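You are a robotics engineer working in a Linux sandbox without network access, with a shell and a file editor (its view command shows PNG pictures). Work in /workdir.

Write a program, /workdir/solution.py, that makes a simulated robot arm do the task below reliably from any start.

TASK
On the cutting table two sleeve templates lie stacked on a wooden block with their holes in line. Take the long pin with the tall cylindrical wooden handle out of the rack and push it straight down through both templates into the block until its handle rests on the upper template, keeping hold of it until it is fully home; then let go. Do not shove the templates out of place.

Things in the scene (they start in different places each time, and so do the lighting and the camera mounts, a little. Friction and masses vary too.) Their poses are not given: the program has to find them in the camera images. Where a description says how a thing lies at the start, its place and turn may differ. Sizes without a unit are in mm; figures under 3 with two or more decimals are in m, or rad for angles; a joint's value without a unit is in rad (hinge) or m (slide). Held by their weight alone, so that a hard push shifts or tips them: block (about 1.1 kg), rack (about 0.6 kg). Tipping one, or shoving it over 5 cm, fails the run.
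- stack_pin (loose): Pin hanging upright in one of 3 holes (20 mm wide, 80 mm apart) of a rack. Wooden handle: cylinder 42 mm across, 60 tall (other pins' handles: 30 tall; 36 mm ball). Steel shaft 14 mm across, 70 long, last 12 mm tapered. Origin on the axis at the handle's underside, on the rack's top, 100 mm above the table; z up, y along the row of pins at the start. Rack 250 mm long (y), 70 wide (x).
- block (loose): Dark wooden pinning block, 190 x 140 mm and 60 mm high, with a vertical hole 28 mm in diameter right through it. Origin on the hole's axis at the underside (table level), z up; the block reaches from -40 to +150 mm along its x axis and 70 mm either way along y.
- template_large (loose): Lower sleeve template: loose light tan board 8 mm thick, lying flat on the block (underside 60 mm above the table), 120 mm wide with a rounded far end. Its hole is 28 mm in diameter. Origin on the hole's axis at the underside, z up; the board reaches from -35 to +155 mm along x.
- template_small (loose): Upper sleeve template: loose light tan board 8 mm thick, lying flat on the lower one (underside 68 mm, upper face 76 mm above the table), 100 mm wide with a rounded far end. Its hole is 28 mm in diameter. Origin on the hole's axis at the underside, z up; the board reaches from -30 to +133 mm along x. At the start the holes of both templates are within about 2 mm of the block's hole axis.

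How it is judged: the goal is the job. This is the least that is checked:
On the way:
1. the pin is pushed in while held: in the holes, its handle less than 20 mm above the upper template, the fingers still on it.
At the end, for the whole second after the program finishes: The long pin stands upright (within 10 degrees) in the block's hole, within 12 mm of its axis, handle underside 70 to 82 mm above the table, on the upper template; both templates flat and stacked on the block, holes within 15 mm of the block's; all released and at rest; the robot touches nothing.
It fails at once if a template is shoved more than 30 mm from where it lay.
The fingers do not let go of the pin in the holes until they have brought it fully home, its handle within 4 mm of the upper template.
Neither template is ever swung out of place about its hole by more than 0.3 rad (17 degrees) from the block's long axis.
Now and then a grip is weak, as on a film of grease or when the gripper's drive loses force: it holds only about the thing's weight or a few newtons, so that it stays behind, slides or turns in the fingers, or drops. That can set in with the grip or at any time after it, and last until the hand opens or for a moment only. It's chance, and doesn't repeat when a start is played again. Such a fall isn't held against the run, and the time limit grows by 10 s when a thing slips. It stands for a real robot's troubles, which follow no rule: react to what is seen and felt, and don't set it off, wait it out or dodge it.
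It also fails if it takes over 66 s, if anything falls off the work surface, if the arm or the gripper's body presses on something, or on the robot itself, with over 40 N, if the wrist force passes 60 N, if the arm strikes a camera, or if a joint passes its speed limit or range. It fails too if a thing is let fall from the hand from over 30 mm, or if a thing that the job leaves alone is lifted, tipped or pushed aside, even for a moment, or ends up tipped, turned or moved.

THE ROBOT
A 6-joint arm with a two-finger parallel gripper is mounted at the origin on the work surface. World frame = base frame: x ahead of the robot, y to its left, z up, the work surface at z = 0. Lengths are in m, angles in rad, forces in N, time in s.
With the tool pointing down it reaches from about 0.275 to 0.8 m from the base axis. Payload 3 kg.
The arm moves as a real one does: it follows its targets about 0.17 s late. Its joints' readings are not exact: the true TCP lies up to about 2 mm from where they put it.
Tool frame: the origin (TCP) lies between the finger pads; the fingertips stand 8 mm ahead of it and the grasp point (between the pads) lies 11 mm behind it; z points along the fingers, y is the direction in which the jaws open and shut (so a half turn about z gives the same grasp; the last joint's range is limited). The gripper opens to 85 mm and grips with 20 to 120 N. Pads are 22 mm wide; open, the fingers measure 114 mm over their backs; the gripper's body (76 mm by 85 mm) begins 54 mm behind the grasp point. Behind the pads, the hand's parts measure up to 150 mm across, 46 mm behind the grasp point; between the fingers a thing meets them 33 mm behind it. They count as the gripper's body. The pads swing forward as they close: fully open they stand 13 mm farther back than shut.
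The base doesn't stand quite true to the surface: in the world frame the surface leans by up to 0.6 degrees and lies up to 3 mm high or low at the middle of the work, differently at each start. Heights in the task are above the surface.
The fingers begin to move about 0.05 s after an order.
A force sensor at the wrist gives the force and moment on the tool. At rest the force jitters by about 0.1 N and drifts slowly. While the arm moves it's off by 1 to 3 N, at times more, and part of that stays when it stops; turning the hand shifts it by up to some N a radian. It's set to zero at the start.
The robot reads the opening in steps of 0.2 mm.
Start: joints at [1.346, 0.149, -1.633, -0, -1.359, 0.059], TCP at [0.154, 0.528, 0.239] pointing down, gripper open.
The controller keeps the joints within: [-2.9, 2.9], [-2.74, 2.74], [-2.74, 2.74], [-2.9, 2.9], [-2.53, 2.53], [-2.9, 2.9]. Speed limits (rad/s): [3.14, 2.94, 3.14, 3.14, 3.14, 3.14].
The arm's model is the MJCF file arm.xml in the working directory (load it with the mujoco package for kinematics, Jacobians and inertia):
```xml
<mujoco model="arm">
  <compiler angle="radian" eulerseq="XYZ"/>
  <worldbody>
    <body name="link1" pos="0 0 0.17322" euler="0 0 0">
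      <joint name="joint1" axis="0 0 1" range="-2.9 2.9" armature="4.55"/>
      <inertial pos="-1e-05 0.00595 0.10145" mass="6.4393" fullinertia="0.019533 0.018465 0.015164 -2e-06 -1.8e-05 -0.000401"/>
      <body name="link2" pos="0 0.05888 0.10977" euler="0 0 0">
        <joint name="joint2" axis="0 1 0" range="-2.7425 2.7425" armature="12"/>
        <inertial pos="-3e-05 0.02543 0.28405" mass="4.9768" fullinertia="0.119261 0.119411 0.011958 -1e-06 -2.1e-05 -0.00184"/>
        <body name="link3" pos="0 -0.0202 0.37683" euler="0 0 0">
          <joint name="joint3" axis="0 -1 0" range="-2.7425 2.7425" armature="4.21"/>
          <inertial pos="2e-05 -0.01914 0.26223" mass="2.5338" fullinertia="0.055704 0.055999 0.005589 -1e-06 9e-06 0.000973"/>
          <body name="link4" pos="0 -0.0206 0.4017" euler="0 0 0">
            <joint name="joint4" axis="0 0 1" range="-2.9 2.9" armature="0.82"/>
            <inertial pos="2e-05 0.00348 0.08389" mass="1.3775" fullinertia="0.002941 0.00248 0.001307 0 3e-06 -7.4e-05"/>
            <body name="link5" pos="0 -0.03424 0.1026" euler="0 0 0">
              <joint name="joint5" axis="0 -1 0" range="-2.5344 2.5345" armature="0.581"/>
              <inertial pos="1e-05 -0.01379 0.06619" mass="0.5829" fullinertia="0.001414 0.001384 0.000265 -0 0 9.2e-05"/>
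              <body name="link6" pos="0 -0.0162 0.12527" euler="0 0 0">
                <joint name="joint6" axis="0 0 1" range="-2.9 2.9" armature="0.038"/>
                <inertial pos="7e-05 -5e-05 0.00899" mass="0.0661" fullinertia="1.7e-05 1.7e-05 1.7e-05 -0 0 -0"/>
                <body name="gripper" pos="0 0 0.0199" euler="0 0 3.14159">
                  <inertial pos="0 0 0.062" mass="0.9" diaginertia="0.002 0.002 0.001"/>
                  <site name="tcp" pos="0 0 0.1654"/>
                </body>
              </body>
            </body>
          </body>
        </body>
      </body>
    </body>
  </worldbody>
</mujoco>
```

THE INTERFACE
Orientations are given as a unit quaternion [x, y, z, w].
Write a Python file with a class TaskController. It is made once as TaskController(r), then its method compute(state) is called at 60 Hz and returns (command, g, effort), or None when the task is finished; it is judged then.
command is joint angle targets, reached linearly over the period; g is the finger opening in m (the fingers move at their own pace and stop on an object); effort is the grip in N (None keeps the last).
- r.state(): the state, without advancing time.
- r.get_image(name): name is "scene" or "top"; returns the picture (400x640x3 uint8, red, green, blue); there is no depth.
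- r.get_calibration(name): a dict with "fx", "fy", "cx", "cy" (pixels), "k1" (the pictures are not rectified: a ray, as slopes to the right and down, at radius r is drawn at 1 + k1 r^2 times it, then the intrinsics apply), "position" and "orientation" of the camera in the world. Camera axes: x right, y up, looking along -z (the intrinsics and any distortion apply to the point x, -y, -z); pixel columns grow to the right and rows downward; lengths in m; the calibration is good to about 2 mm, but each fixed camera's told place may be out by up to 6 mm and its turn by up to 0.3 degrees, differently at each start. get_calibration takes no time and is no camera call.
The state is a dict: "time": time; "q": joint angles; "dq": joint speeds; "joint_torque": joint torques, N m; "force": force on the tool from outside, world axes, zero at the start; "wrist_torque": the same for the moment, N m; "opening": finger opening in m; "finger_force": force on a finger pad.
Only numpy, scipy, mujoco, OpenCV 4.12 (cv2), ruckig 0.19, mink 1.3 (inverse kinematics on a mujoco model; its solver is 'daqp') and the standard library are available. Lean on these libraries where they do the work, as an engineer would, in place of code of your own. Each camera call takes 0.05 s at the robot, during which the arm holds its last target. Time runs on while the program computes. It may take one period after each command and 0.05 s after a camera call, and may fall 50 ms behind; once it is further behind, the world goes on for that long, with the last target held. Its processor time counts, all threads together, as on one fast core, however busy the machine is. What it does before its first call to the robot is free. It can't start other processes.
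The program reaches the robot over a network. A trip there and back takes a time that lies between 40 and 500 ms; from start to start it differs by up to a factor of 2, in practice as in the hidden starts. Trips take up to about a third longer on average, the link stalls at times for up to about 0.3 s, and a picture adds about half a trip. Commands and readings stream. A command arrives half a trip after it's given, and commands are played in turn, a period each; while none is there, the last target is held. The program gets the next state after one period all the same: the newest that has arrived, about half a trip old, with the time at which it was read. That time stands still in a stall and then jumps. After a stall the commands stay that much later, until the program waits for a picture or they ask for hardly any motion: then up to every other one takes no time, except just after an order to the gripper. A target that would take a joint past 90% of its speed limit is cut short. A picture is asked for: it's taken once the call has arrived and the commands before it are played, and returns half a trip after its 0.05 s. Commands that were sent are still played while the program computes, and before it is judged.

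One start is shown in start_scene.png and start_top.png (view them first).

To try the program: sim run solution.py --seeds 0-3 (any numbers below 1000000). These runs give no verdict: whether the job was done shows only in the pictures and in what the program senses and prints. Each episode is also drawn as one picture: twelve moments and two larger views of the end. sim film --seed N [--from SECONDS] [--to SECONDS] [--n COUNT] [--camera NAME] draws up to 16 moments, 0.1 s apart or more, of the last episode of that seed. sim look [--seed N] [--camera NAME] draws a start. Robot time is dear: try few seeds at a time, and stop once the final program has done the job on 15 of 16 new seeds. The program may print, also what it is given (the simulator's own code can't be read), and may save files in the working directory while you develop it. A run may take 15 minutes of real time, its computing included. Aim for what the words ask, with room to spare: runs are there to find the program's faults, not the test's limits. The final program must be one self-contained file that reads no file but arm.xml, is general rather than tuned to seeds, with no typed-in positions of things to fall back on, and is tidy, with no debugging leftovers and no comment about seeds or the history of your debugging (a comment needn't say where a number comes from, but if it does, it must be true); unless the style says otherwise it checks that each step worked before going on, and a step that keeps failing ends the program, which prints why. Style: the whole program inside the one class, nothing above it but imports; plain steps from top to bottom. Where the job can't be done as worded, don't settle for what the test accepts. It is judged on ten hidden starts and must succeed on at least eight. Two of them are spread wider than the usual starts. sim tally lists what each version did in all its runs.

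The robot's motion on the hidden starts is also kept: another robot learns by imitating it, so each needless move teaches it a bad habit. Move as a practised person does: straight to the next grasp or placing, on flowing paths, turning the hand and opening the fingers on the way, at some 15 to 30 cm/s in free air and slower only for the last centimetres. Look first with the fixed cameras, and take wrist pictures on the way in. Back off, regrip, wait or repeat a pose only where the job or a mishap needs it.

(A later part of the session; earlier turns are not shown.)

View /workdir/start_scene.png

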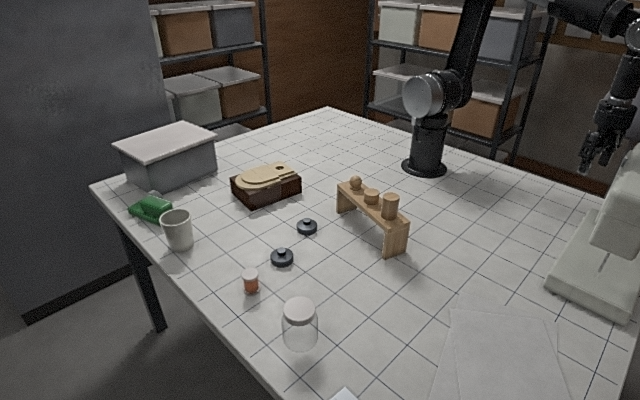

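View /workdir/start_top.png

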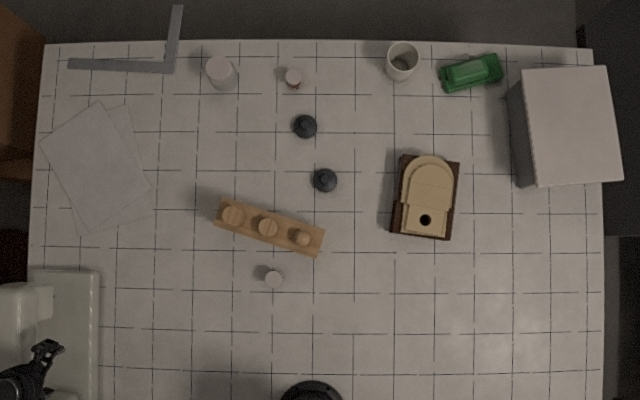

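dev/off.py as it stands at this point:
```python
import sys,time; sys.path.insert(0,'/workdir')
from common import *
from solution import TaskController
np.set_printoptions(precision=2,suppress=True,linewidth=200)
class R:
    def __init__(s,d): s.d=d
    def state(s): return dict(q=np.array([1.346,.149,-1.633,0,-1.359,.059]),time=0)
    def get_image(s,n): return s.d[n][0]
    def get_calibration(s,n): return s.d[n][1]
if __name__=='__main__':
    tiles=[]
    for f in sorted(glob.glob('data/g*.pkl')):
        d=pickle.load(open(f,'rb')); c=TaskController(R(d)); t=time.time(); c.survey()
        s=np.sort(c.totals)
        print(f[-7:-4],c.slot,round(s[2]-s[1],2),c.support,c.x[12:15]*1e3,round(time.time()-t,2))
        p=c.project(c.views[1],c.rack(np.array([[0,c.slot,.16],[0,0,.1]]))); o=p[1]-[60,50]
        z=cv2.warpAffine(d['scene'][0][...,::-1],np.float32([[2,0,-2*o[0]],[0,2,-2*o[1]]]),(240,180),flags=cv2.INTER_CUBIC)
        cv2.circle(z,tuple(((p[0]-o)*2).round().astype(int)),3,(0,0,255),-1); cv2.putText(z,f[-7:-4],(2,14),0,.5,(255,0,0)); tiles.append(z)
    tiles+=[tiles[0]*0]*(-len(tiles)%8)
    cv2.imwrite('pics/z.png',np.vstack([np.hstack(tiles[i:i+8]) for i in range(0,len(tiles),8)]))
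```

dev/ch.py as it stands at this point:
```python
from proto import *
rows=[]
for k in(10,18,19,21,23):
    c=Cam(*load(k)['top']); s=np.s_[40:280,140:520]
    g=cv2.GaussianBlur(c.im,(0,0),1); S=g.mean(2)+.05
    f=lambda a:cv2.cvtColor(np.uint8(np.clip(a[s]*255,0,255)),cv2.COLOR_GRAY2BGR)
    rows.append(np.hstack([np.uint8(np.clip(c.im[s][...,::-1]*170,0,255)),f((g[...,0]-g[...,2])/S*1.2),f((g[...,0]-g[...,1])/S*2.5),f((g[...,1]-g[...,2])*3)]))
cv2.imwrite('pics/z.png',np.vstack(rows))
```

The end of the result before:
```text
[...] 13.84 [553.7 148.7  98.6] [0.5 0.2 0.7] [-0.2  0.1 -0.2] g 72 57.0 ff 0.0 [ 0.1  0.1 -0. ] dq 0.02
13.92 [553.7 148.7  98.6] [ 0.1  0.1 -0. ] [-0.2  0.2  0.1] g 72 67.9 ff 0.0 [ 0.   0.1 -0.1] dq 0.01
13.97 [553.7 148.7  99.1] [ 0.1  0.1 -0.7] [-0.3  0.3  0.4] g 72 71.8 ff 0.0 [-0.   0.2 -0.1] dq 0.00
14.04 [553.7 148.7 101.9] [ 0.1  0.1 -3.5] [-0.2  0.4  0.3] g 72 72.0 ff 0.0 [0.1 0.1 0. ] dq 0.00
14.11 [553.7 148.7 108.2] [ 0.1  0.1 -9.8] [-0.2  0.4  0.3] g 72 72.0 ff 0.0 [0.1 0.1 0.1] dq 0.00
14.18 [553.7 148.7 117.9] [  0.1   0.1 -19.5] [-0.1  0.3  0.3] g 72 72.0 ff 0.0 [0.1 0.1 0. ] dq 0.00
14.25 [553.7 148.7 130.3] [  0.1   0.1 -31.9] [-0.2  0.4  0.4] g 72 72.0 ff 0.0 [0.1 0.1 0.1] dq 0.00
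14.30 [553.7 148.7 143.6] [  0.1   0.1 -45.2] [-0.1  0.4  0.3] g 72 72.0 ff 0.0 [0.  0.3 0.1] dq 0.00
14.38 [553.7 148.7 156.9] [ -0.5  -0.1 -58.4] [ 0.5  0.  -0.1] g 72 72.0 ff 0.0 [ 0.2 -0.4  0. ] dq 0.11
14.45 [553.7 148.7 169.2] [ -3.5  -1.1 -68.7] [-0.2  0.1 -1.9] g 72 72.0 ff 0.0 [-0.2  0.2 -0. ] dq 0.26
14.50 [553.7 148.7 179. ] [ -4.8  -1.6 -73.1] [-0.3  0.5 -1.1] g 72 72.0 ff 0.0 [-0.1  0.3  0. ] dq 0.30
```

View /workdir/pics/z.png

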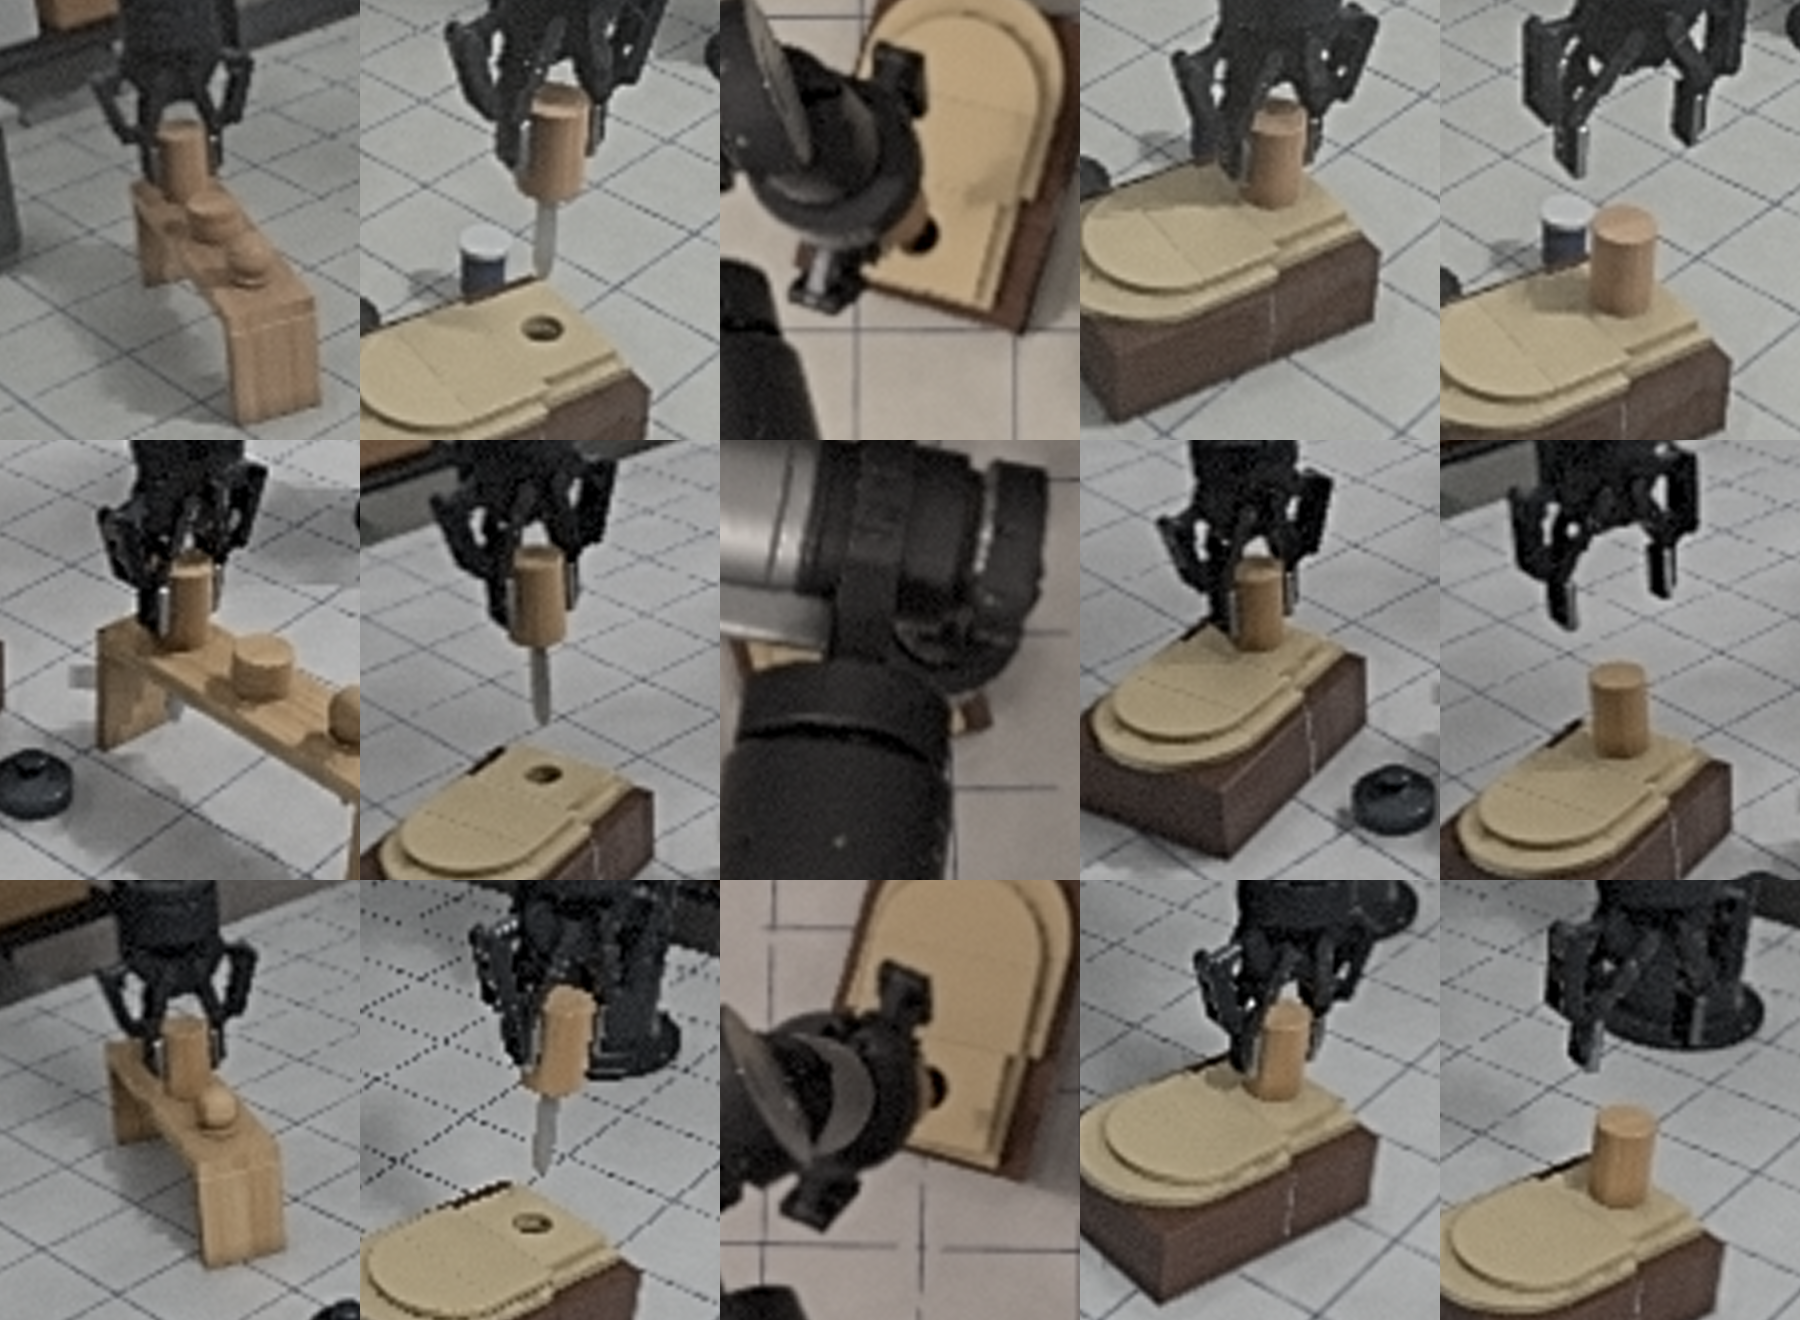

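```bash
cd /workdir; cp solution.py dev/v1.py; cat > solution.py <<'E'
import itertools
from types import SimpleNamespace

import cv2
import mink
import mujoco
import numpy as np
import ruckig
from scipy.optimize import least_squares
from scipy.spatial.transform import Rotation


class TaskController:
    """Takes the long pin from the rack and pushes it home through both templates.

    Poses are 4x4 matrices in the world frame. A pin's pose has its origin at the handle's
    underside and z up the handle. Steps that take time are generators that yield once a period.
    """

    DT = 1 / 60
    UP = np.array([0.0, 0.0, 1.0])
    TRIES = 4

    RADIUS, HANDLE, SHAFT = 0.021, 0.060, 0.070
    RACK_TOP, STACK_TOP = 0.100, 0.076
    SLOTS = (-0.08, 0.0, 0.08)

    OPEN, NARROW, EFFORT = 0.070, 0.060, 20.0
    GRIP_HEIGHT = 0.022     # TCP above the underside of an upright handle
    CARRY_HEIGHT = 0.260    # TCP height at which the pin's tip clears the other handles
    HOVER = 0.025           # pin's tip above the upper template for the last look
    TOUCH = 8.0             # force that counts as contact
    LEAD = 0.0022           # how far the target may run ahead of the stiff arm near contact

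    def __init__(self, r):
        cv2.setNumThreads(1)
        model = mujoco.MjModel.from_xml_path("arm.xml")
        self.arm, self.scratch = mink.Configuration(model), mink.Configuration(model)
        self.task = mink.FrameTask("tcp", "site", position_cost=1.0, orientation_cost=0.3)
        self.limits = [mink.ConfigurationLimit(model)]
        self.r = r
        self.state = r.state()
        self.arm.update(self.state["q"])
        self.target = self.start = self.tool()
        self.opening = self.OPEN
        self.first_views = {}
        self.steps = self.job()

    def compute(self, state):
        self.state = state
        try:
            next(self.steps)
        except StopIteration:
            return None
        except RuntimeError as reason:
            print(f"Giving up: {reason}.")
            return None
        return self.arm.q, self.opening, self.EFFORT

    # ------------------------------------------------------------------ the job

    def job(self):
        self.survey()
        pin = self.slot
        for _ in range(self.TRIES):
            if not (yield from self.pick(pin)):
                print("No firm grip on the pin.")
                pin = yield from self.search()
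            elif not (yield from self.insert()):
                print("The pin slipped out of the fingers.")
                pin = yield from self.find_again()
            elif not (yield from self.let_go()):
                print("The pin is not seen in its place.")
                pin = yield from self.search()
            else:
                print("The pin is home.")
                return
        raise RuntimeError(f"the pin was lost {self.TRIES} times")

    def survey(self):
        """Finds the tall pin and the block's hole with the fixed cameras."""
        for _ in range(self.TRIES):
            views = {name: self.look(name) for name in ("top", "scene")}
            if self.fit_scene(*views.values()):
                self.first_views = views
                self.slot = self.rack @ self.pose((0, self.tall_slot(views.values()), self.RACK_TOP))
                self.home = self.block @ self.pose((0, 0, self.STACK_TOP))
                return
        raise RuntimeError("the rack and the block were not found in the pictures")

    def pick(self, pin):
        """Comes down over the handle and grips it. True once the grip is firm."""
        grasp, self.seat = self.choose_grasp(pin)
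        upright = pin[2, 2] > 0.9
        self.opening = self.OPEN if upright else self.NARROW
        if upright:
            yield from self.move(self.approach(grasp, 0.15))
        else:
            yield from self.move(self.approach(self.raised(grasp, 0.05), 0.15))
            if (yield from self.guarded([(grasp, 0.03, 0)], self.state["force"], lambda: False)):
                return False
        for _ in range(self.TRIES):
            self.opening = 0.0
            yield from self.wait(1.5, lambda: self.firm() or self.empty())
            if self.firm():
                self.hold = np.linalg.inv(grasp) @ pin
                return True
            if self.empty():
                return False
            print("The grip is weak: gripping again.")
            yield from self.open_fingers()
        return False

    def insert(self):
        """Carries the pin to the hole and pushes it home. False if it leaves the fingers."""
        if self.apart(self.target @ self.hold, self.home) < 0.012 and self.hold_upright():
            yield from self.press(self.target, self.state["force"])
            return not self.empty()
        if (yield from self.move(self.carry(self.target, self.seat), self.empty)):
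            return False
        sight = self.first_views["scene"].position - self.home[:3, 3]
        sight = sight * [1, 1, 0] / np.hypot(*sight[:2])
        for offset in (0.0, 0.007, -0.007):     # the scene camera is least sure along its line of sight
            as_expected = yield from self.line_up()
            if self.empty():
                return False
            seat, rest = self.pose(offset * sight) @ self.seat, self.state["force"]
            blocked = False
            if offset or not as_expected:
                blocked = yield from self.press(self.raised(seat, self.SHAFT), rest)
            felt = not blocked and (yield from self.press(seat, rest))
            if self.empty():
                return False
            if felt and abs(self.tool()[2, 3] - seat[2, 3]) < 0.005:
                return True
            pin = yield from self.pin_in_hand()
            if pin is not None and abs(pin[2, 3] - self.home[2, 3]) < 0.003:
                return True
            print("The pin did not go home: lining up again.")
            if (yield from self.move([(self.raised(self.seat, self.SHAFT + self.HOVER), 0.1, 0)], self.empty)):
                return False
        raise RuntimeError("the pin does not go into the holes")

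    def line_up(self):
        """Looks how the pin sits in the fingers and aims it. True if it hangs as it was taken."""
        for looks in range(self.TRIES):
            expected = self.seat
            pin = yield from self.pin_in_hand()
            if self.empty():
                return False
            if pin is None:
                continue
            self.hold = np.linalg.inv(self.tool()) @ pin
            self.seat = self.seat_for(self.hold, self.seat[:3, :3])
            if self.apart(self.seat, expected) < 0.006 and np.allclose(self.seat[:3, :3], expected[:3, :3]):
                if abs(self.seat[2, 3] - expected[2, 3]) < 0.006 or looks:
                    return looks == 0 and self.seat[2, 2] < -0.99
            print("The pin has shifted in the fingers: correcting.")
            hover = self.raised(self.seat, self.SHAFT + self.HOVER)
            yield from self.move([(hover, 0.1, 0)], self.empty)
        raise RuntimeError("the pin cannot be lined up with the hole")

    def press(self, contact, rest):
        """Goes down to where contact is expected and feels for it over the last millimetres."""
        early, late = self.raised(contact, 0.004), self.raised(contact, -0.005)
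        legs = [(early, 0.08, 0.002)] if self.target[2, 3] > early[2, 3] else []

        def too_far_ahead():
            return self.target[2, 3] < min(self.tool()[2, 3], early[2, 3]) - self.LEAD

        return (yield from self.guarded(legs + [(late, 0.005, 0)], rest, self.empty, too_far_ahead))

    def let_go(self):
        """Opens the fingers and lifts them clear. True if the pin is then seen home."""
        yield from self.open_fingers()
        yield from self.move([(self.raised(self.target, 0.08), 0.2, 0)])
        yield from self.wait(0.1)
        pin = self.fit_pin([self.look("scene")], [self.home], (0.004, 0.004, 0.004, 0.02, 0.02))
        return pin is not None and np.linalg.norm(pin[:3, 3] - self.home[:3, 3]) < 0.012

    # ------------------------------------------------------------------ after a slip

    def find_again(self):
        """A pin lost right over a hole is looked for in that hole first."""
        yield from self.open_fingers()
        for place in (self.slot, self.home):
            if self.apart(self.target, place) < 0.08:
                yield from self.rise(place[2, 3] + self.HANDLE + 0.035)
                yield from self.wait(0.2)
                pin = self.fit_pin([self.look("scene")], [place], (0.002, 0.002, 0.001, 0.005, 0.005))
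                if pin is not None:
                    return pin
        return (yield from self.search())

    def search(self):
        """Takes the arm out of the cameras' way and finds where the pin has come to rest."""
        yield from self.open_fingers()
        yield from self.move([(self.at_height(self.target, self.CARRY_HEIGHT), 0.2, 0.04), (self.start, 0.3, 0)])
        last = None
        for _ in range(3 * self.TRIES):
            yield from self.wait(0.3)
            views = [self.look("top"), self.look("scene")]
            pin = self.fit_pin(views, self.resting_poses(views[0]), (0.01, 0.01, 0.01, 0.2, 0.2))
            if pin is None:
                pin = self.fit_pin(views, [self.slot], (0.004, 0.004, 0.001, 0.005, 0.005))
            if pin is not None and last is not None and self.apart(pin, last) < 0.002:
                self.follow_templates(views[0])
                return pin
            last = pin
        raise RuntimeError("the pin is not seen at rest anywhere")

    def follow_templates(self, top):
        """Shifts the aim with the visible opening, in case the falling pin knocked the templates."""
        spots = self.apply(self.block, np.mgrid[-0.022:0.022:23j, -0.022:0.022:23j, 0.07:1].reshape(3, -1).T)
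        centres = []
        for view in (self.first_views["top"], top):
            dark = self.sample(view.dark, self.project(view, spots))
            centres.append(spots[dark > 0.6 * np.percentile(dark, 25)])
        shift = np.zeros(3)
        if 0.4 * len(centres[0]) < len(centres[1]) < 1.2 * len(centres[0]):
            shift = centres[1].mean(0) - centres[0].mean(0)
        self.home = self.pose(shift) @ self.block @ self.pose((0, 0, self.STACK_TOP))

    # ------------------------------------------------------------------ grasps and paths

    def choose_grasp(self, pin):
        """The tool's poses at the pin and at the hole that the arm joins with the least joint travel."""
        origin, axis = pin[:3, 3], pin[:3, 2]
        options = []
        if axis[2] > 0.9:
            across = self.rack[:3, 0] * [1, 1, 0]
            for jaws in (across, -across):
                grasp = self.frame(origin + self.GRIP_HEIGHT * axis, jaws, -self.UP)
                options.append((grasp, grasp[:3, :3]))
        elif abs(axis[2]) < 0.8:
            # A lying pin is taken at a slant, so that the hand slants the other way when it hangs upright.
            side = np.cross(axis, self.UP) / np.hypot(*axis[:2])
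            outward = self.home[:3, 3] * [1, 1, 0]
            for slant, jaws in itertools.product((0.7, 0.95, 1.2), (side, -side)):
                along = -np.cos(slant) * axis + np.sin(slant) * np.cross(axis, side)
                grasp = self.frame(origin + 0.036 * axis + 0.005 * along, jaws, along)
                for swing in (np.pi / 2, np.pi / 4, -np.pi / 2):
                    heading = Rotation.from_rotvec(swing * self.UP).apply(outward)
                    turn = Rotation.align_vectors([self.UP, heading], [axis, along], [np.inf, 1])[0]
                    options.append((grasp, turn.as_matrix() @ grasp[:3, :3]))
            options = [option for option in options if self.hand_is_clear(option[0])]
        pairs = [(grasp, self.seat_for(np.linalg.inv(grasp) @ pin, rotation)) for grasp, rotation in options]
        pairs = [(grasp, seat) for grasp, seat in pairs if axis[2] > 0.9 or self.hand_is_clear(seat)]
        travels = [self.travel(self.approach(grasp, 0.3) + self.carry(grasp, seat) + [(seat, 0.3, 0)])
                   for grasp, seat in pairs]
        if not np.isfinite(travels).any():
            raise RuntimeError("the hand cannot get at the pin where it lies")
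        return pairs[np.argmin(travels)]

    def seat_for(self, hold, rotation):
        """The tool's pose with the held pin home: the given rotation, righted if the pin would lean."""
        axis = rotation @ hold[:3, 2]
        if np.arccos(min(axis[2], 1.0)) > 0.05:
            rotation = Rotation.align_vectors(self.UP, axis)[0].as_matrix() @ rotation
        middle = rotation @ self.apply(hold, -self.SHAFT / 2 * self.UP)
        return self.pose(self.home[:3, 3] - self.SHAFT / 2 * self.UP - middle, rotation)

    def hand_is_clear(self, tool):
        """Whether the open hand, coming straight down to this pose, misses the rack and the block."""
        shapes = ((0.012, 0.046, 0.006, -0.035), (0.02, 0.07, -0.04, -0.06), (0.038, 0.045, -0.065, -0.2))
        hand = np.vstack([np.mgrid[-x:x:5j, -y:y:11j, near:far:6j].reshape(3, -1).T for x, y, near, far in shapes])
        hand = self.apply(tool, hand)
        for thing, low, high in ((self.rack, (-0.037, -0.127, -1), (0.037, 0.127, self.RACK_TOP)),
                                 (self.rack, (-0.024, -0.104, -1), (0.024, 0.104, 0.145)),
                                 (self.block, (-0.042, -0.072, -1), (0.155, 0.072, self.STACK_TOP))):
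            local = self.apply(np.linalg.inv(thing), hand)
            if ((local > low) & (local < high)).all(1).any():
                return False
        return True

    def approach(self, grasp, speed):
        if self.apart(self.target, grasp) < 0.01 and np.allclose(self.target[:3, :3], grasp[:3, :3], atol=0.1):
            return [(self.at_height(grasp, self.target[2, 3]), speed, 0.01), (grasp, speed, 0)]
        height = 0.215 if grasp[2, 2] < -0.99 else self.CARRY_HEIGHT
        return [(self.at_height(grasp, height), 0.3, 0.04), (grasp, speed, 0)]

    def carry(self, grasp, seat):
        """Eases the pin off its support, then goes up, across and down to hover over the hole."""
        return [(self.raised(grasp, 0.008), 0.03, 0.002),
                (self.at_height(grasp, self.CARRY_HEIGHT), 0.18, 0.035),
                (self.at_height(seat, self.CARRY_HEIGHT), 0.3, 0.04),
                (self.raised(seat, self.SHAFT + self.HOVER), 0.15, 0)]

    def travel(self, legs):
        """Joint travel along a path; infinite if the arm cannot follow it at a calm pace."""
        path, ticks = self.path(legs)
        self.scratch.update(self.arm.q)
        total, stride = 0.0, 12
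        for tick in range(stride, ticks + stride, stride):
            before, goal = self.scratch.q, path(tick)
            self.solve(self.scratch, goal)
            reached = self.scratch.get_transform_frame_to_world("tcp", "site").as_matrix()
            step = abs(self.scratch.q - before)
            if abs(reached - goal).max() > 0.005 or step.max() > 2.4 * stride * self.DT:
                return np.inf
            total += step.sum()
        return total

    def path(self, legs):
        """Joins legs (pose, speed, blend) into one motion; returns the pose by period and the length.

        Legs are straight in radius, bearing and height about the base. Each has its own jerk-limited
        profile and begins when the one before has its blend distance left, which rounds the corners.
        """
        def polar(pose):
            x, y, z = pose[:3, 3]
            bearing = np.arctan2(y, x)
            return np.array([np.hypot(x, y), bearing, z]), self.turn(-bearing * self.UP) @ pose[:3, :3]

        stops = [polar(pose) for pose in [self.target] + [leg[0] for leg in legs]]
        start, plan = 0, []
        for (here, facing), (there, new_facing), (_, speed, blend) in zip(stops, stops[1:], legs):
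            shift, turn = there - here, Rotation.from_matrix(new_facing @ facing.T).as_rotvec()
            length = np.linalg.norm(shift * [1, (here[0] + there[0]) / 2, 1])
            length = max(length, 0.25 * np.linalg.norm(turn), 1e-5)
            share = self.profile(length, speed)
            plan.append((start + np.arange(len(share)), share, shift, turn))
            start += np.searchsorted(share, 1 - blend / length - 1e-9)

        def pose_at(tick):
            point, rotation = stops[0]
            for ticks, share, shift, turn in plan:
                done = np.interp(tick, ticks, share)
                point, rotation = point + done * shift, self.turn(done * turn) @ rotation
            return self.pose((0, 0, 0), self.turn(point[1] * self.UP)) @ self.pose(point * [1, 0, 1], rotation)

        return pose_at, max(ticks[-1] for ticks, *_ in plan)

    def profile(self, length, speed):
        wish = ruckig.InputParameter(1)
        wish.target_position = [length]
        wish.max_velocity, wish.max_acceleration, wish.max_jerk = [speed], [0.8], [6.0]
        motion = ruckig.Trajectory(1)
        ruckig.Ruckig(1).calculate(wish, motion)
        times = np.minimum(np.arange(0, motion.duration + self.DT, self.DT), motion.duration)
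        return np.array([motion.at_time(t)[0][0] for t in times]) / length

    # ------------------------------------------------------------------ arm and fingers

    def move(self, legs, stop=lambda: False, pause=lambda: False, braking=0.25):
        """Follows the legs. True if it was stopped on the way."""
        path, ticks = self.path(legs)
        tick, pace = 0.0, 1.0
        while tick < ticks:
            if pace < 1 or stop():
                pace -= self.DT / braking
            if pace <= 0:
                break
            if not pause():
                tick += pace
                self.aim(path(tick))
            yield
        return pace < 1

    def guarded(self, legs, rest, lost, pause=lambda: False):
        """Follows the legs until contact, then takes the target back to the arm. True on contact."""
        def touching():
            return np.linalg.norm(self.state["force"] - rest) > self.TOUCH

        def stop():
            return touching() or lost()

        yield from self.move(legs, stop, pause, braking=self.DT)
        yield from self.wait(0.5, stop)
        touched = touching()
        if stop():
            height = self.tool()[2, 3]
            while self.target[2, 3] < height - 0.0005:
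                self.aim(self.raised(self.target, min(0.004, height - 0.0004 - self.target[2, 3])))
                yield
        return touched

    def rise(self, height):
        if self.target[2, 3] < height:
            yield from self.move([(self.at_height(self.target, height), 0.2, 0)])

    def open_fingers(self):
        self.opening = max(self.opening, self.NARROW)
        yield from self.wait(2.0, lambda: self.state["opening"] > 2 * self.RADIUS + 0.004)
        if self.state["opening"] <= 2 * self.RADIUS + 0.004:
            raise RuntimeError("the fingers do not open")

    def wait(self, seconds, done=lambda: False):
        for _ in range(round(seconds / self.DT)):
            if done():
                return
            yield

    def aim(self, pose):
        self.target = pose
        self.solve(self.arm, pose)

    def solve(self, arm, pose):
        self.task.set_target(mink.SE3.from_matrix(pose))
        for _ in range(2):
            arm.integrate_inplace(mink.solve_ik(arm, [self.task], 1.0, "daqp", 1e-5, limits=self.limits), 1.0)

    def tool(self):
        self.scratch.update(self.state["q"])
        return self.scratch.get_transform_frame_to_world("tcp", "site").as_matrix()

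    def firm(self):
        return abs(self.state["opening"] - 2 * self.RADIUS) < 0.003 and self.state["finger_force"] > self.EFFORT / 2

    def empty(self):
        return self.state["opening"] < 2 * self.RADIUS - 0.008

    def hold_upright(self):
        return (self.target @ self.hold)[2, 2] > 0.9

    # ------------------------------------------------------------------ finding things in pictures

    def fit_scene(self, top, scene):
        """Fits the rack, the block, the table's lean and both cameras' errors to the outlines seen.

        The round foot of the robot shows in both pictures and ties the cameras to the arm.
        """
        rack = self.rough_pose(top, (0.075, 0.255), 0.09) - [0, 0, np.pi / 2]
        block = self.rough_pose(top, (0.145, 0.195), 0.05)
        patch = np.mgrid[0.04:0.07:16j, -0.015:0.015:16j, 0.07:1].reshape(3, -1).T
        spots = self.apply(self.on_table(np.zeros(3), block), np.vstack([patch, patch * [-1, 1, 1]]))
        hole = self.sample(cv2.GaussianBlur(top.dark, (0, 0), 3), self.project(top, spots)).argmax()
        block = np.r_[spots[hole, :2], block[2] + np.pi * (hole < len(patch))]

        foot, column = self.lathe((0.0833, 0), (0.0833, 0.01)), self.lathe((0.062, 0.01), (0.062, 0.3))
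        bench = [self.box((-0.035, 0.035), ys, (z, self.RACK_TOP))
                 for ys, z in (((-0.125, 0.125), 0.087), ((-0.125, -0.115), 0), ((0.115, 0.125), 0))]
        handles = [self.lathe((0.022, 0.1), (0.022, 0.16)) + (0, y, 0) for y in self.SLOTS]
        slab = self.box((-0.04, 0.15), (-0.07, 0.07), (0, 0.06))
        boards = np.vstack([self.lathe((0.063, 0.06), (0.063, self.STACK_TOP)) + (0.095, 0, 0),
                            self.box((-0.038, 0), (-0.055, 0.055), (0.06, self.STACK_TOP))])
        cameras = (top, slice(0, 6)), (scene, slice(6, 12))
        table, rack_at, block_at = slice(12, 15), slice(15, 18), slice(18, 21)

        def seen(view, error, at=None):
            return lambda x, points: self.project(
                view, self.apply(self.on_table(x[table], x[at]), points) if at else points, x[error])

        parts = []
        for view, error in cameras:
            parts += [(seen(view, error, rack_at), view.warm, bench, handles),
                      (seen(view, error, block_at), view.dark, [slab], [boards]),
                      (seen(view, error), view.dark, [foot], [column])]
        spread = np.r_[([0.003] * 3 + [0.0025] * 3) * 2, 0.002, 0.005, 0.005, np.ones(6)]
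        x, support = self.fit(parts, np.r_[np.zeros(15), rack, block], spread, (6, 4, 2, 2))
        self.rack, self.block = self.on_table(x[table], x[rack_at]), self.on_table(x[table], x[block_at])
        for view, error in cameras:
            view.position, view.rotation = view.position + x[error][:3], self.turn(x[error][3:]) @ view.rotation
        return np.reshape(support, (2, 3))[:, :2].min() >= 20

    def rough_pose(self, top, size, height):
        """Centre and heading of the wood-coloured patch that is nearest to a rectangle of this size."""
        options = []
        for level in (0.13, 0.2):
            mask = cv2.morphologyEx(np.uint8(top.warm / (0.1 - top.dark) > level), cv2.MORPH_OPEN, np.ones((5, 5)))
            for contour in cv2.findContours(mask, cv2.RETR_LIST, cv2.CHAIN_APPROX_NONE)[0]:
                centre, sides, angle = cv2.minAreaRect(np.float32(self.unproject(top, contour[:, 0], height)[:, :2]))
                heading = np.radians(angle) + np.pi / 2 * (sides[1] > sides[0])
                options.append((abs(np.sort(sides) - size).sum(), *centre, heading))
        if not options:
            raise RuntimeError("nothing wooden is seen on the table")
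        return np.array(min(options)[1:])

    def tall_slot(self, views):
        """Tries the three handles in every order along the rack; returns where the tall one fits best."""
        ball = [(0.018 * np.sin(a), 0.023 - 0.018 * np.cos(a)) for a in np.linspace(0.3, 2.9, 9)]
        kinds = [[self.lathe((self.RADIUS, 0), (self.RADIUS, h)), self.lathe((self.RADIUS, h))]
                 for h in (self.HANDLE, 0.03)] + [[self.lathe(*ball)]]
        score = np.zeros((3, 3))
        for view, (i, y), (j, solids) in itertools.product(views, enumerate(self.SLOTS), enumerate(kinds)):
            def to_pixels(points):
                return self.project(view, self.apply(self.rack, points + (0, y, self.RACK_TOP)))

            points, normals = map(np.vstack, zip(*(self.outline(to_pixels, [solid]) for solid in solids)))
            pixels = to_pixels(points)
            step = sum(abs(self.sample(image, pixels + 0.7 * normals) - self.sample(image, pixels - 0.7 * normals))
                       for image in (view.dark, view.warm))
            off_wood = self.sample(view.warm / (0.1 - view.dark), pixels - 1.5 * normals) < 0.13
            score[i, j] += np.mean(np.minimum(step / 0.15, 1) - 2 * off_wood)
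        return self.SLOTS[max(itertools.permutations(range(3)), key=lambda order: score[order, range(3)].sum())[0]]

    def pin_in_hand(self):
        """The held pin's pose. It can slide and turn only in the plane of the pads."""
        yield from self.wait(0.1)
        scene = self.look("scene")
        tool = self.tool()
        near = np.sign((scene.position - tool[:3, 3]) @ tool[:3, 1])
        covers = [self.apply(tool, self.box(*sides)) for sides in (
            ((-0.012, 0.012), (0.02 * near, 0.036 * near), (0.007, -0.035)),
            ((-0.02, 0.02), (0.012 * near, 0.06 * near), (-0.033, -0.06)),
            ((-0.038, 0.038), (-0.043, 0.043), (-0.06, -0.12)))]
        axis = self.hold[:3, 2]
        poses = [tool @ self.pose(-slide * axis, self.turn((0, swing, 0))) @ self.hold
                 for slide in np.arange(-0.008, 0.045, 0.004) for swing in np.arange(-0.6, 0.61, 0.06)]
        poses = [self.frame(pose[:3, 3], tool[:3, 1], pose[:3, 2]) for pose in poses]
        return self.fit_pin([scene], poses, (0.003, 0.002, 0.01, 0.005, 0.05), covers)

    def resting_poses(self, top):
        """The pin home, and lying in every direction wherever new wood shows in the top picture."""
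        mask = cv2.morphologyEx(np.uint8(top.wood * top.changed > 0.5), cv2.MORPH_OPEN, np.ones((5, 5)))
        _, _, stats, centres = cv2.connectedComponentsWithStats(mask)
        turns = Rotation.from_euler("ZY", list(itertools.product(
            np.arange(0, 2 * np.pi, np.pi / 16), (1.57, 1.32, 0.9)))).as_matrix()
        poses = [self.home]
        for blob in 1 + np.argsort(-stats[1:, cv2.CC_STAT_AREA])[:3]:
            for floor, turn in itertools.product((0, 0.02, 0.04, self.STACK_TOP, self.RACK_TOP), turns):
                middle = self.unproject(top, centres[[blob]], floor + 0.025)[0]
                poses.append(self.pose(middle - self.HANDLE / 2 * turn[:, 2], turn))
        return poses

    def fit_pin(self, views, poses, spread, covers=()):
        """Takes the likeliest of the poses and refines it on the outlines. None if no pin is there."""
        core = self.lathe((0.017, 0.005), (0.017, 0.03), (0.017, 0.055))[::4]
        spine = np.outer(np.linspace(-0.06, -0.02, 8), self.UP)

        def share(view, image, points, poses):
            world = np.einsum("nij,kj->nki", poses[:, :3, :3], points) + poses[:, None, :3, 3]
            return self.sample(image, self.project(view, world.reshape(-1, 3)).reshape(len(poses), -1, 2)).mean(1)

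        poses = np.array(poses)
        scores = sum(share(view, view.wood * view.changed, core, poses) + 0.3 * share(view, view.changed, spine, poses)
                     for view in views)
        guess = poses[scores.argmax()]
        handle = self.lathe((self.RADIUS, 0), (self.RADIUS, self.HANDLE))
        shaft = self.lathe((0.007, 0), (0.007, 0.012 - self.SHAFT), (0.003, -self.SHAFT))
        covers = [self.apply(np.linalg.inv(guess), cover) for cover in covers]

        def placed(x):
            return guess @ self.pose(x[:3], self.turn((x[3], x[4], 0)))

        def seen(view):
            return lambda x, points: self.project(view, self.apply(placed(x), points))

        parts = [(seen(view), view.red, [handle], covers) for view in views]
        if min(self.apart(guess, self.slot), self.apart(guess, self.home)) > 0.012 or guess[2, 3] > 0.15:
            parts += [(seen(view), view.change, [shaft], [handle, *covers]) for view in views]
        x, support = self.fit(parts, np.zeros(5), np.array(spread), (3, 2, 1.5))
        wood = min(share(view, view.wood, core, placed(x)[None])[0] for view in views)
        return placed(x) if wood > (0.45 if covers else 0.75) and sum(support) >= 10 * len(views) else None

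    def fit(self, parts, guess, spread, reaches):
        """Moves model outlines onto the edges near them, searching less far in each round.

        A part is (projection, image that is high inside the outline, convex solids, solids that hide it).
        Returns the parameters and, for each part, how many outline points lie on an edge.
        """
        x = guess
        for reach in reaches:
            matches = []
            for to_pixels, image, solids, covers in parts:
                points, normals = self.outline(lambda p: to_pixels(x, p), solids, covers)
                pixels, found = self.edges(image, to_pixels(x, points), normals, reach)
                matches.append((to_pixels, points[found], normals[found], pixels[found]))

            def gaps(x):
                return [((to_pixels(x, p) - u) * n).sum(1) for to_pixels, p, n, u in matches]

            def residuals(x):
                gap = np.concatenate(gaps(x)) * 4 / reach
                return np.r_[np.sign(gap) * np.sqrt(np.log1p(gap ** 2)) * reach / 4, (x - guess) / spread]

            x = least_squares(residuals, x, x_scale=np.minimum(spread, 0.02), max_nfev=8, ftol=1e-3).x
        return x, [(abs(gap) < 0.8).sum() for gap in gaps(x)]

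    @staticmethod
    def outline(to_pixels, solids, covers=()):
        """Points every two pixels along the visible outline of the solids, with its normals in the picture."""
        hulls = []
        for solid in [*solids, *covers]:
            pixels = to_pixels(solid)
            order = cv2.convexHull(np.float32(pixels), returnPoints=False)[:, 0]
            order = np.r_[order, order[0]]
            sides = np.diff(pixels[order], axis=0)
            lengths = np.linalg.norm(sides, axis=1) + 1e-9
            normals = sides[:, ::-1] * [1, -1] / lengths[:, None]
            hulls.append((solid[order], np.r_[0, np.cumsum(lengths)], normals, (pixels[order[:-1]] * normals).sum(1)))
        all_points, all_normals = [], []
        for k, (corners, run, normals, _) in enumerate(hulls[:len(solids)]):
            at = np.arange(1, run[-1], 2.0)
            points = np.column_stack([np.interp(at, run, c) for c in corners.T])
            pixels, visible = to_pixels(points), np.ones(len(at), bool)
            for _, _, other_normals, offsets in hulls[:k] + hulls[k + 1:]:
                visible &= (pixels @ other_normals.T - offsets).max(1) > 1
            all_points.append(points[visible])
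            all_normals.append(normals[np.searchsorted(run, at) - 1][visible])
        return np.vstack(all_points), np.vstack(all_normals)

    def edges(self, image, pixels, normals, reach):
        """Where the image falls most steeply along each normal, and whether that is a clear edge."""
        if not len(pixels):
            return pixels, np.zeros(0, bool)
        steps = np.arange(-reach - 1, reach + 1.01, 0.125)
        levels = self.sample(image, pixels[:, None] + steps[:, None] * normals[:, None], np.nan)
        falls = np.nan_to_num(levels[:, :-8] - levels[:, 8:])
        best, fall = falls.argmax(1), falls.max(1)
        found = np.isfinite(levels).all(1) & (best > 0) & (best < falls.shape[1] - 1)
        found &= fall > max(0.02, 0.35 * np.percentile(fall, 75))
        return pixels + steps[best + 4, None] * normals, found

    # ------------------------------------------------------------------ cameras

    def look(self, name):
        """Takes a picture; returns the camera with colour channels measured against the table's white."""
        picture = np.float32(self.r.get_image(name))
        self.state = self.r.state()
        told, first = self.r.get_calibration(name), self.first_views.get(name)
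        view = SimpleNamespace(
            position=first.position if first else np.array(told["position"]),
            rotation=first.rotation if first else Rotation.from_quat(told["orientation"]).as_matrix(),
            focal=np.array([told["fx"], told["fy"]]), centre=np.array([told["cx"], told["cy"]]), k1=told["k1"])
        table = self.project(view, np.mgrid[0.3:0.7:12j, -0.35:0.35:20j, 0:1].reshape(3, -1).T)
        white = np.median([self.sample(channel, table) for channel in cv2.split(picture)], axis=1)
        view.picture = cv2.GaussianBlur(picture / white, (0, 0), 0.7)
        red, green, blue = cv2.split(view.picture)
        view.dark, view.warm, view.red = -(red + green + blue) / 3, red - blue, red - green
        view.wood = np.float32(view.red / (0.1 - view.dark) > 0.11)
        if first:
            view.change = abs(view.picture - first.picture).max(2)
            view.changed = np.minimum(view.change / 0.15, 1)
        return view

    def project(self, view, points, error=np.zeros(6)):
        local = (points - view.position - error[:3]) @ (self.turn(error[3:]) @ view.rotation)
        slopes = local[:, :2] * [1, -1] / -local[:, 2:]
        return slopes * (1 + view.k1 * (slopes ** 2).sum(1, keepdims=True)) * view.focal + view.centre

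    @staticmethod
    def unproject(view, pixels, height):
        slopes = np.float64((pixels - view.centre) / view.focal).reshape(-1, 1, 2)
        slopes = cv2.undistortPoints(slopes, np.eye(3), np.array([view.k1, 0, 0, 0]))[:, 0]
        rays = np.c_[slopes * [1, -1], -np.ones(len(slopes))] @ view.rotation.T
        return view.position + rays * (height - view.position[2]) / rays[:, 2:]

    @staticmethod
    def sample(image, pixels, outside=0.0):
        grid = np.float32(pixels).reshape(-1, pixels.shape[-2], 2)
        return cv2.remap(image, grid, None, cv2.INTER_CUBIC, borderValue=outside).reshape(pixels.shape[:-1])

    # ------------------------------------------------------------------ geometry

    @staticmethod
    def pose(position, rotation=np.eye(3)):
        pose = np.eye(4)
        pose[:3, :3], pose[:3, 3] = rotation, position
        return pose

    def frame(self, position, y, z):
        """The pose with this z axis whose y axis is nearest to the one given."""
        x = np.cross(y, z) / np.linalg.norm(np.cross(y, z))
        return self.pose(position, np.column_stack([x, np.cross(z, x), z]))

    def on_table(self, table, place):
        """The pose of a thing at (x, y, heading) on a table of (height half a metre ahead, lean about x, y)."""
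        (height, lean_x, lean_y), (x, y, heading) = table, place
        rotation = self.turn((lean_x, lean_y, 0)) @ self.turn(heading * self.UP)
        return self.pose((x, y, height + lean_x * y - lean_y * (x - 0.5)), rotation)

    def raised(self, pose, rise):
        return self.pose(rise * self.UP) @ pose

    def at_height(self, pose, height):
        return self.raised(pose, height - pose[2, 3])

    @staticmethod
    def turn(vector):
        return cv2.Rodrigues(np.array(vector, float))[0]

    @staticmethod
    def apply(pose, points):
        return points @ pose[:3, :3].T + pose[:3, 3]

    @staticmethod
    def apart(a, b):
        """Horizontal distance between two poses."""
        return np.linalg.norm(a[:2, 3] - b[:2, 3])

    @staticmethod
    def box(xs, ys, zs):
        return np.array(list(itertools.product(xs, ys, zs)), float)

    @staticmethod
    def lathe(*rings):
        """Points on rings of (radius, height) about the z axis."""
        angles = np.linspace(0, 2 * np.pi, 48, endpoint=False)
        return np.vstack([np.c_[r * np.cos(angles), r * np.sin(angles), np.full(48, z)] for r, z in rings])
E
cat > dev/replay.py <<'E'
from off import *
class P:
    def __init__(s,L): s.L=L; s.i=0; s.st=L['st'][0][0]
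    def state(s): return s.st
    def get_image(s,n):
        while s.L['im'][s.i][0]!=n: s.i+=1
        e=s.L['im'][s.i]; s.i+=1; s.st=e[3]; return e[1]
    def get_calibration(s,n): return [e[2] for e in s.L['im'] if e[0]==n][0]
def run(g):
    try:
        while True: next(g)
    except StopIteration as e: return e.value
def draw(c,v,pin,sz=(70,90),k=4):
    o=c.project(v,pin[None,:3,3])[0]-np.array(sz)/2
    A=np.float32([[k,0,-k*o[0]],[0,k,-k*o[1]]]); out=[]
    for im in (v.picture[...,::-1]*170,np.dstack([v.wood*255,v.changed*255,v.red*600])):
        z=cv2.warpAffine(np.uint8(np.clip(im,0,255)),A,(sz[0]*k,sz[1]*k),flags=cv2.INTER_CUBIC)
        f=lambda p:c.project(v,c.apply(pin,p))
        p,_=c.outline(f,[c.lathe((.021,0),(.021,.06)),c.lathe((.007,0),(.007,-.058),(.003,-.07))])
        for u in f(p): cv2.circle(z,tuple(((u-o)*k).round().astype(int)),1,(0,0,255),-1)
        out.append(z)
    return np.vstack(out)
if __name__=='__main__':
    T=[]
    for k in (5291,2266,9911):
        L=pickle.load(open(f'data/r{k}.pkl','rb')); r=P(L); c=TaskController(r); t=time.time(); c.survey(); t1=time.time()
        g,seat=c.choose_grasp(c.slot); t2=time.time(); 
        views=[]; lk=c.look; c.look=lambda n:(views.append(lk(n)),views[-1])[1]
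        c.state=L['im'][2][3]; hold=c.hold=np.linalg.inv(c.tool())@c.slot
        r.i=3; pin=run(c.pin_in_hand()); t3=time.time()
        e=c.tool()@hold
        print((pin[:3,3]-e[:3,3])*1e3,np.degrees(pin[:2,2]),t1-t,t2-t1,t3-t2)
        T.append(draw(c,views[-1],pin))
        r.i=6; pin=c.fit_pin([c.look('scene')],[c.home],(0.004, 0.004, 0.004, 0.02, 0.02)); print((pin[:3,3]-c.home[:3,3])*1e3)
        T.append(draw(c,views[-1],pin))
    cv2.imwrite('pics/z.png',np.hstack(T))
E
python dev/replay.py
```

View /workdir/pics/z.png

```text
[0.49 0.38 2.43] [-0.31 -0.95] 0.2967374324798584 0.050205230712890625 0.10620689392089844
[ 0.27 -0.06 -0.72]
[0.35 2.07 3.14] [-0.41 -4.36] 0.30236172676086426 0.026465892791748047 0.06925106048583984
[-0.33  0.2  -0.76]
[-0.73  0.03  3.14] [0.5 0.8] 0.23761200904846191 0.06270241737365723 0.06756711006164551
[-0.23  0.33 -0.77]
```

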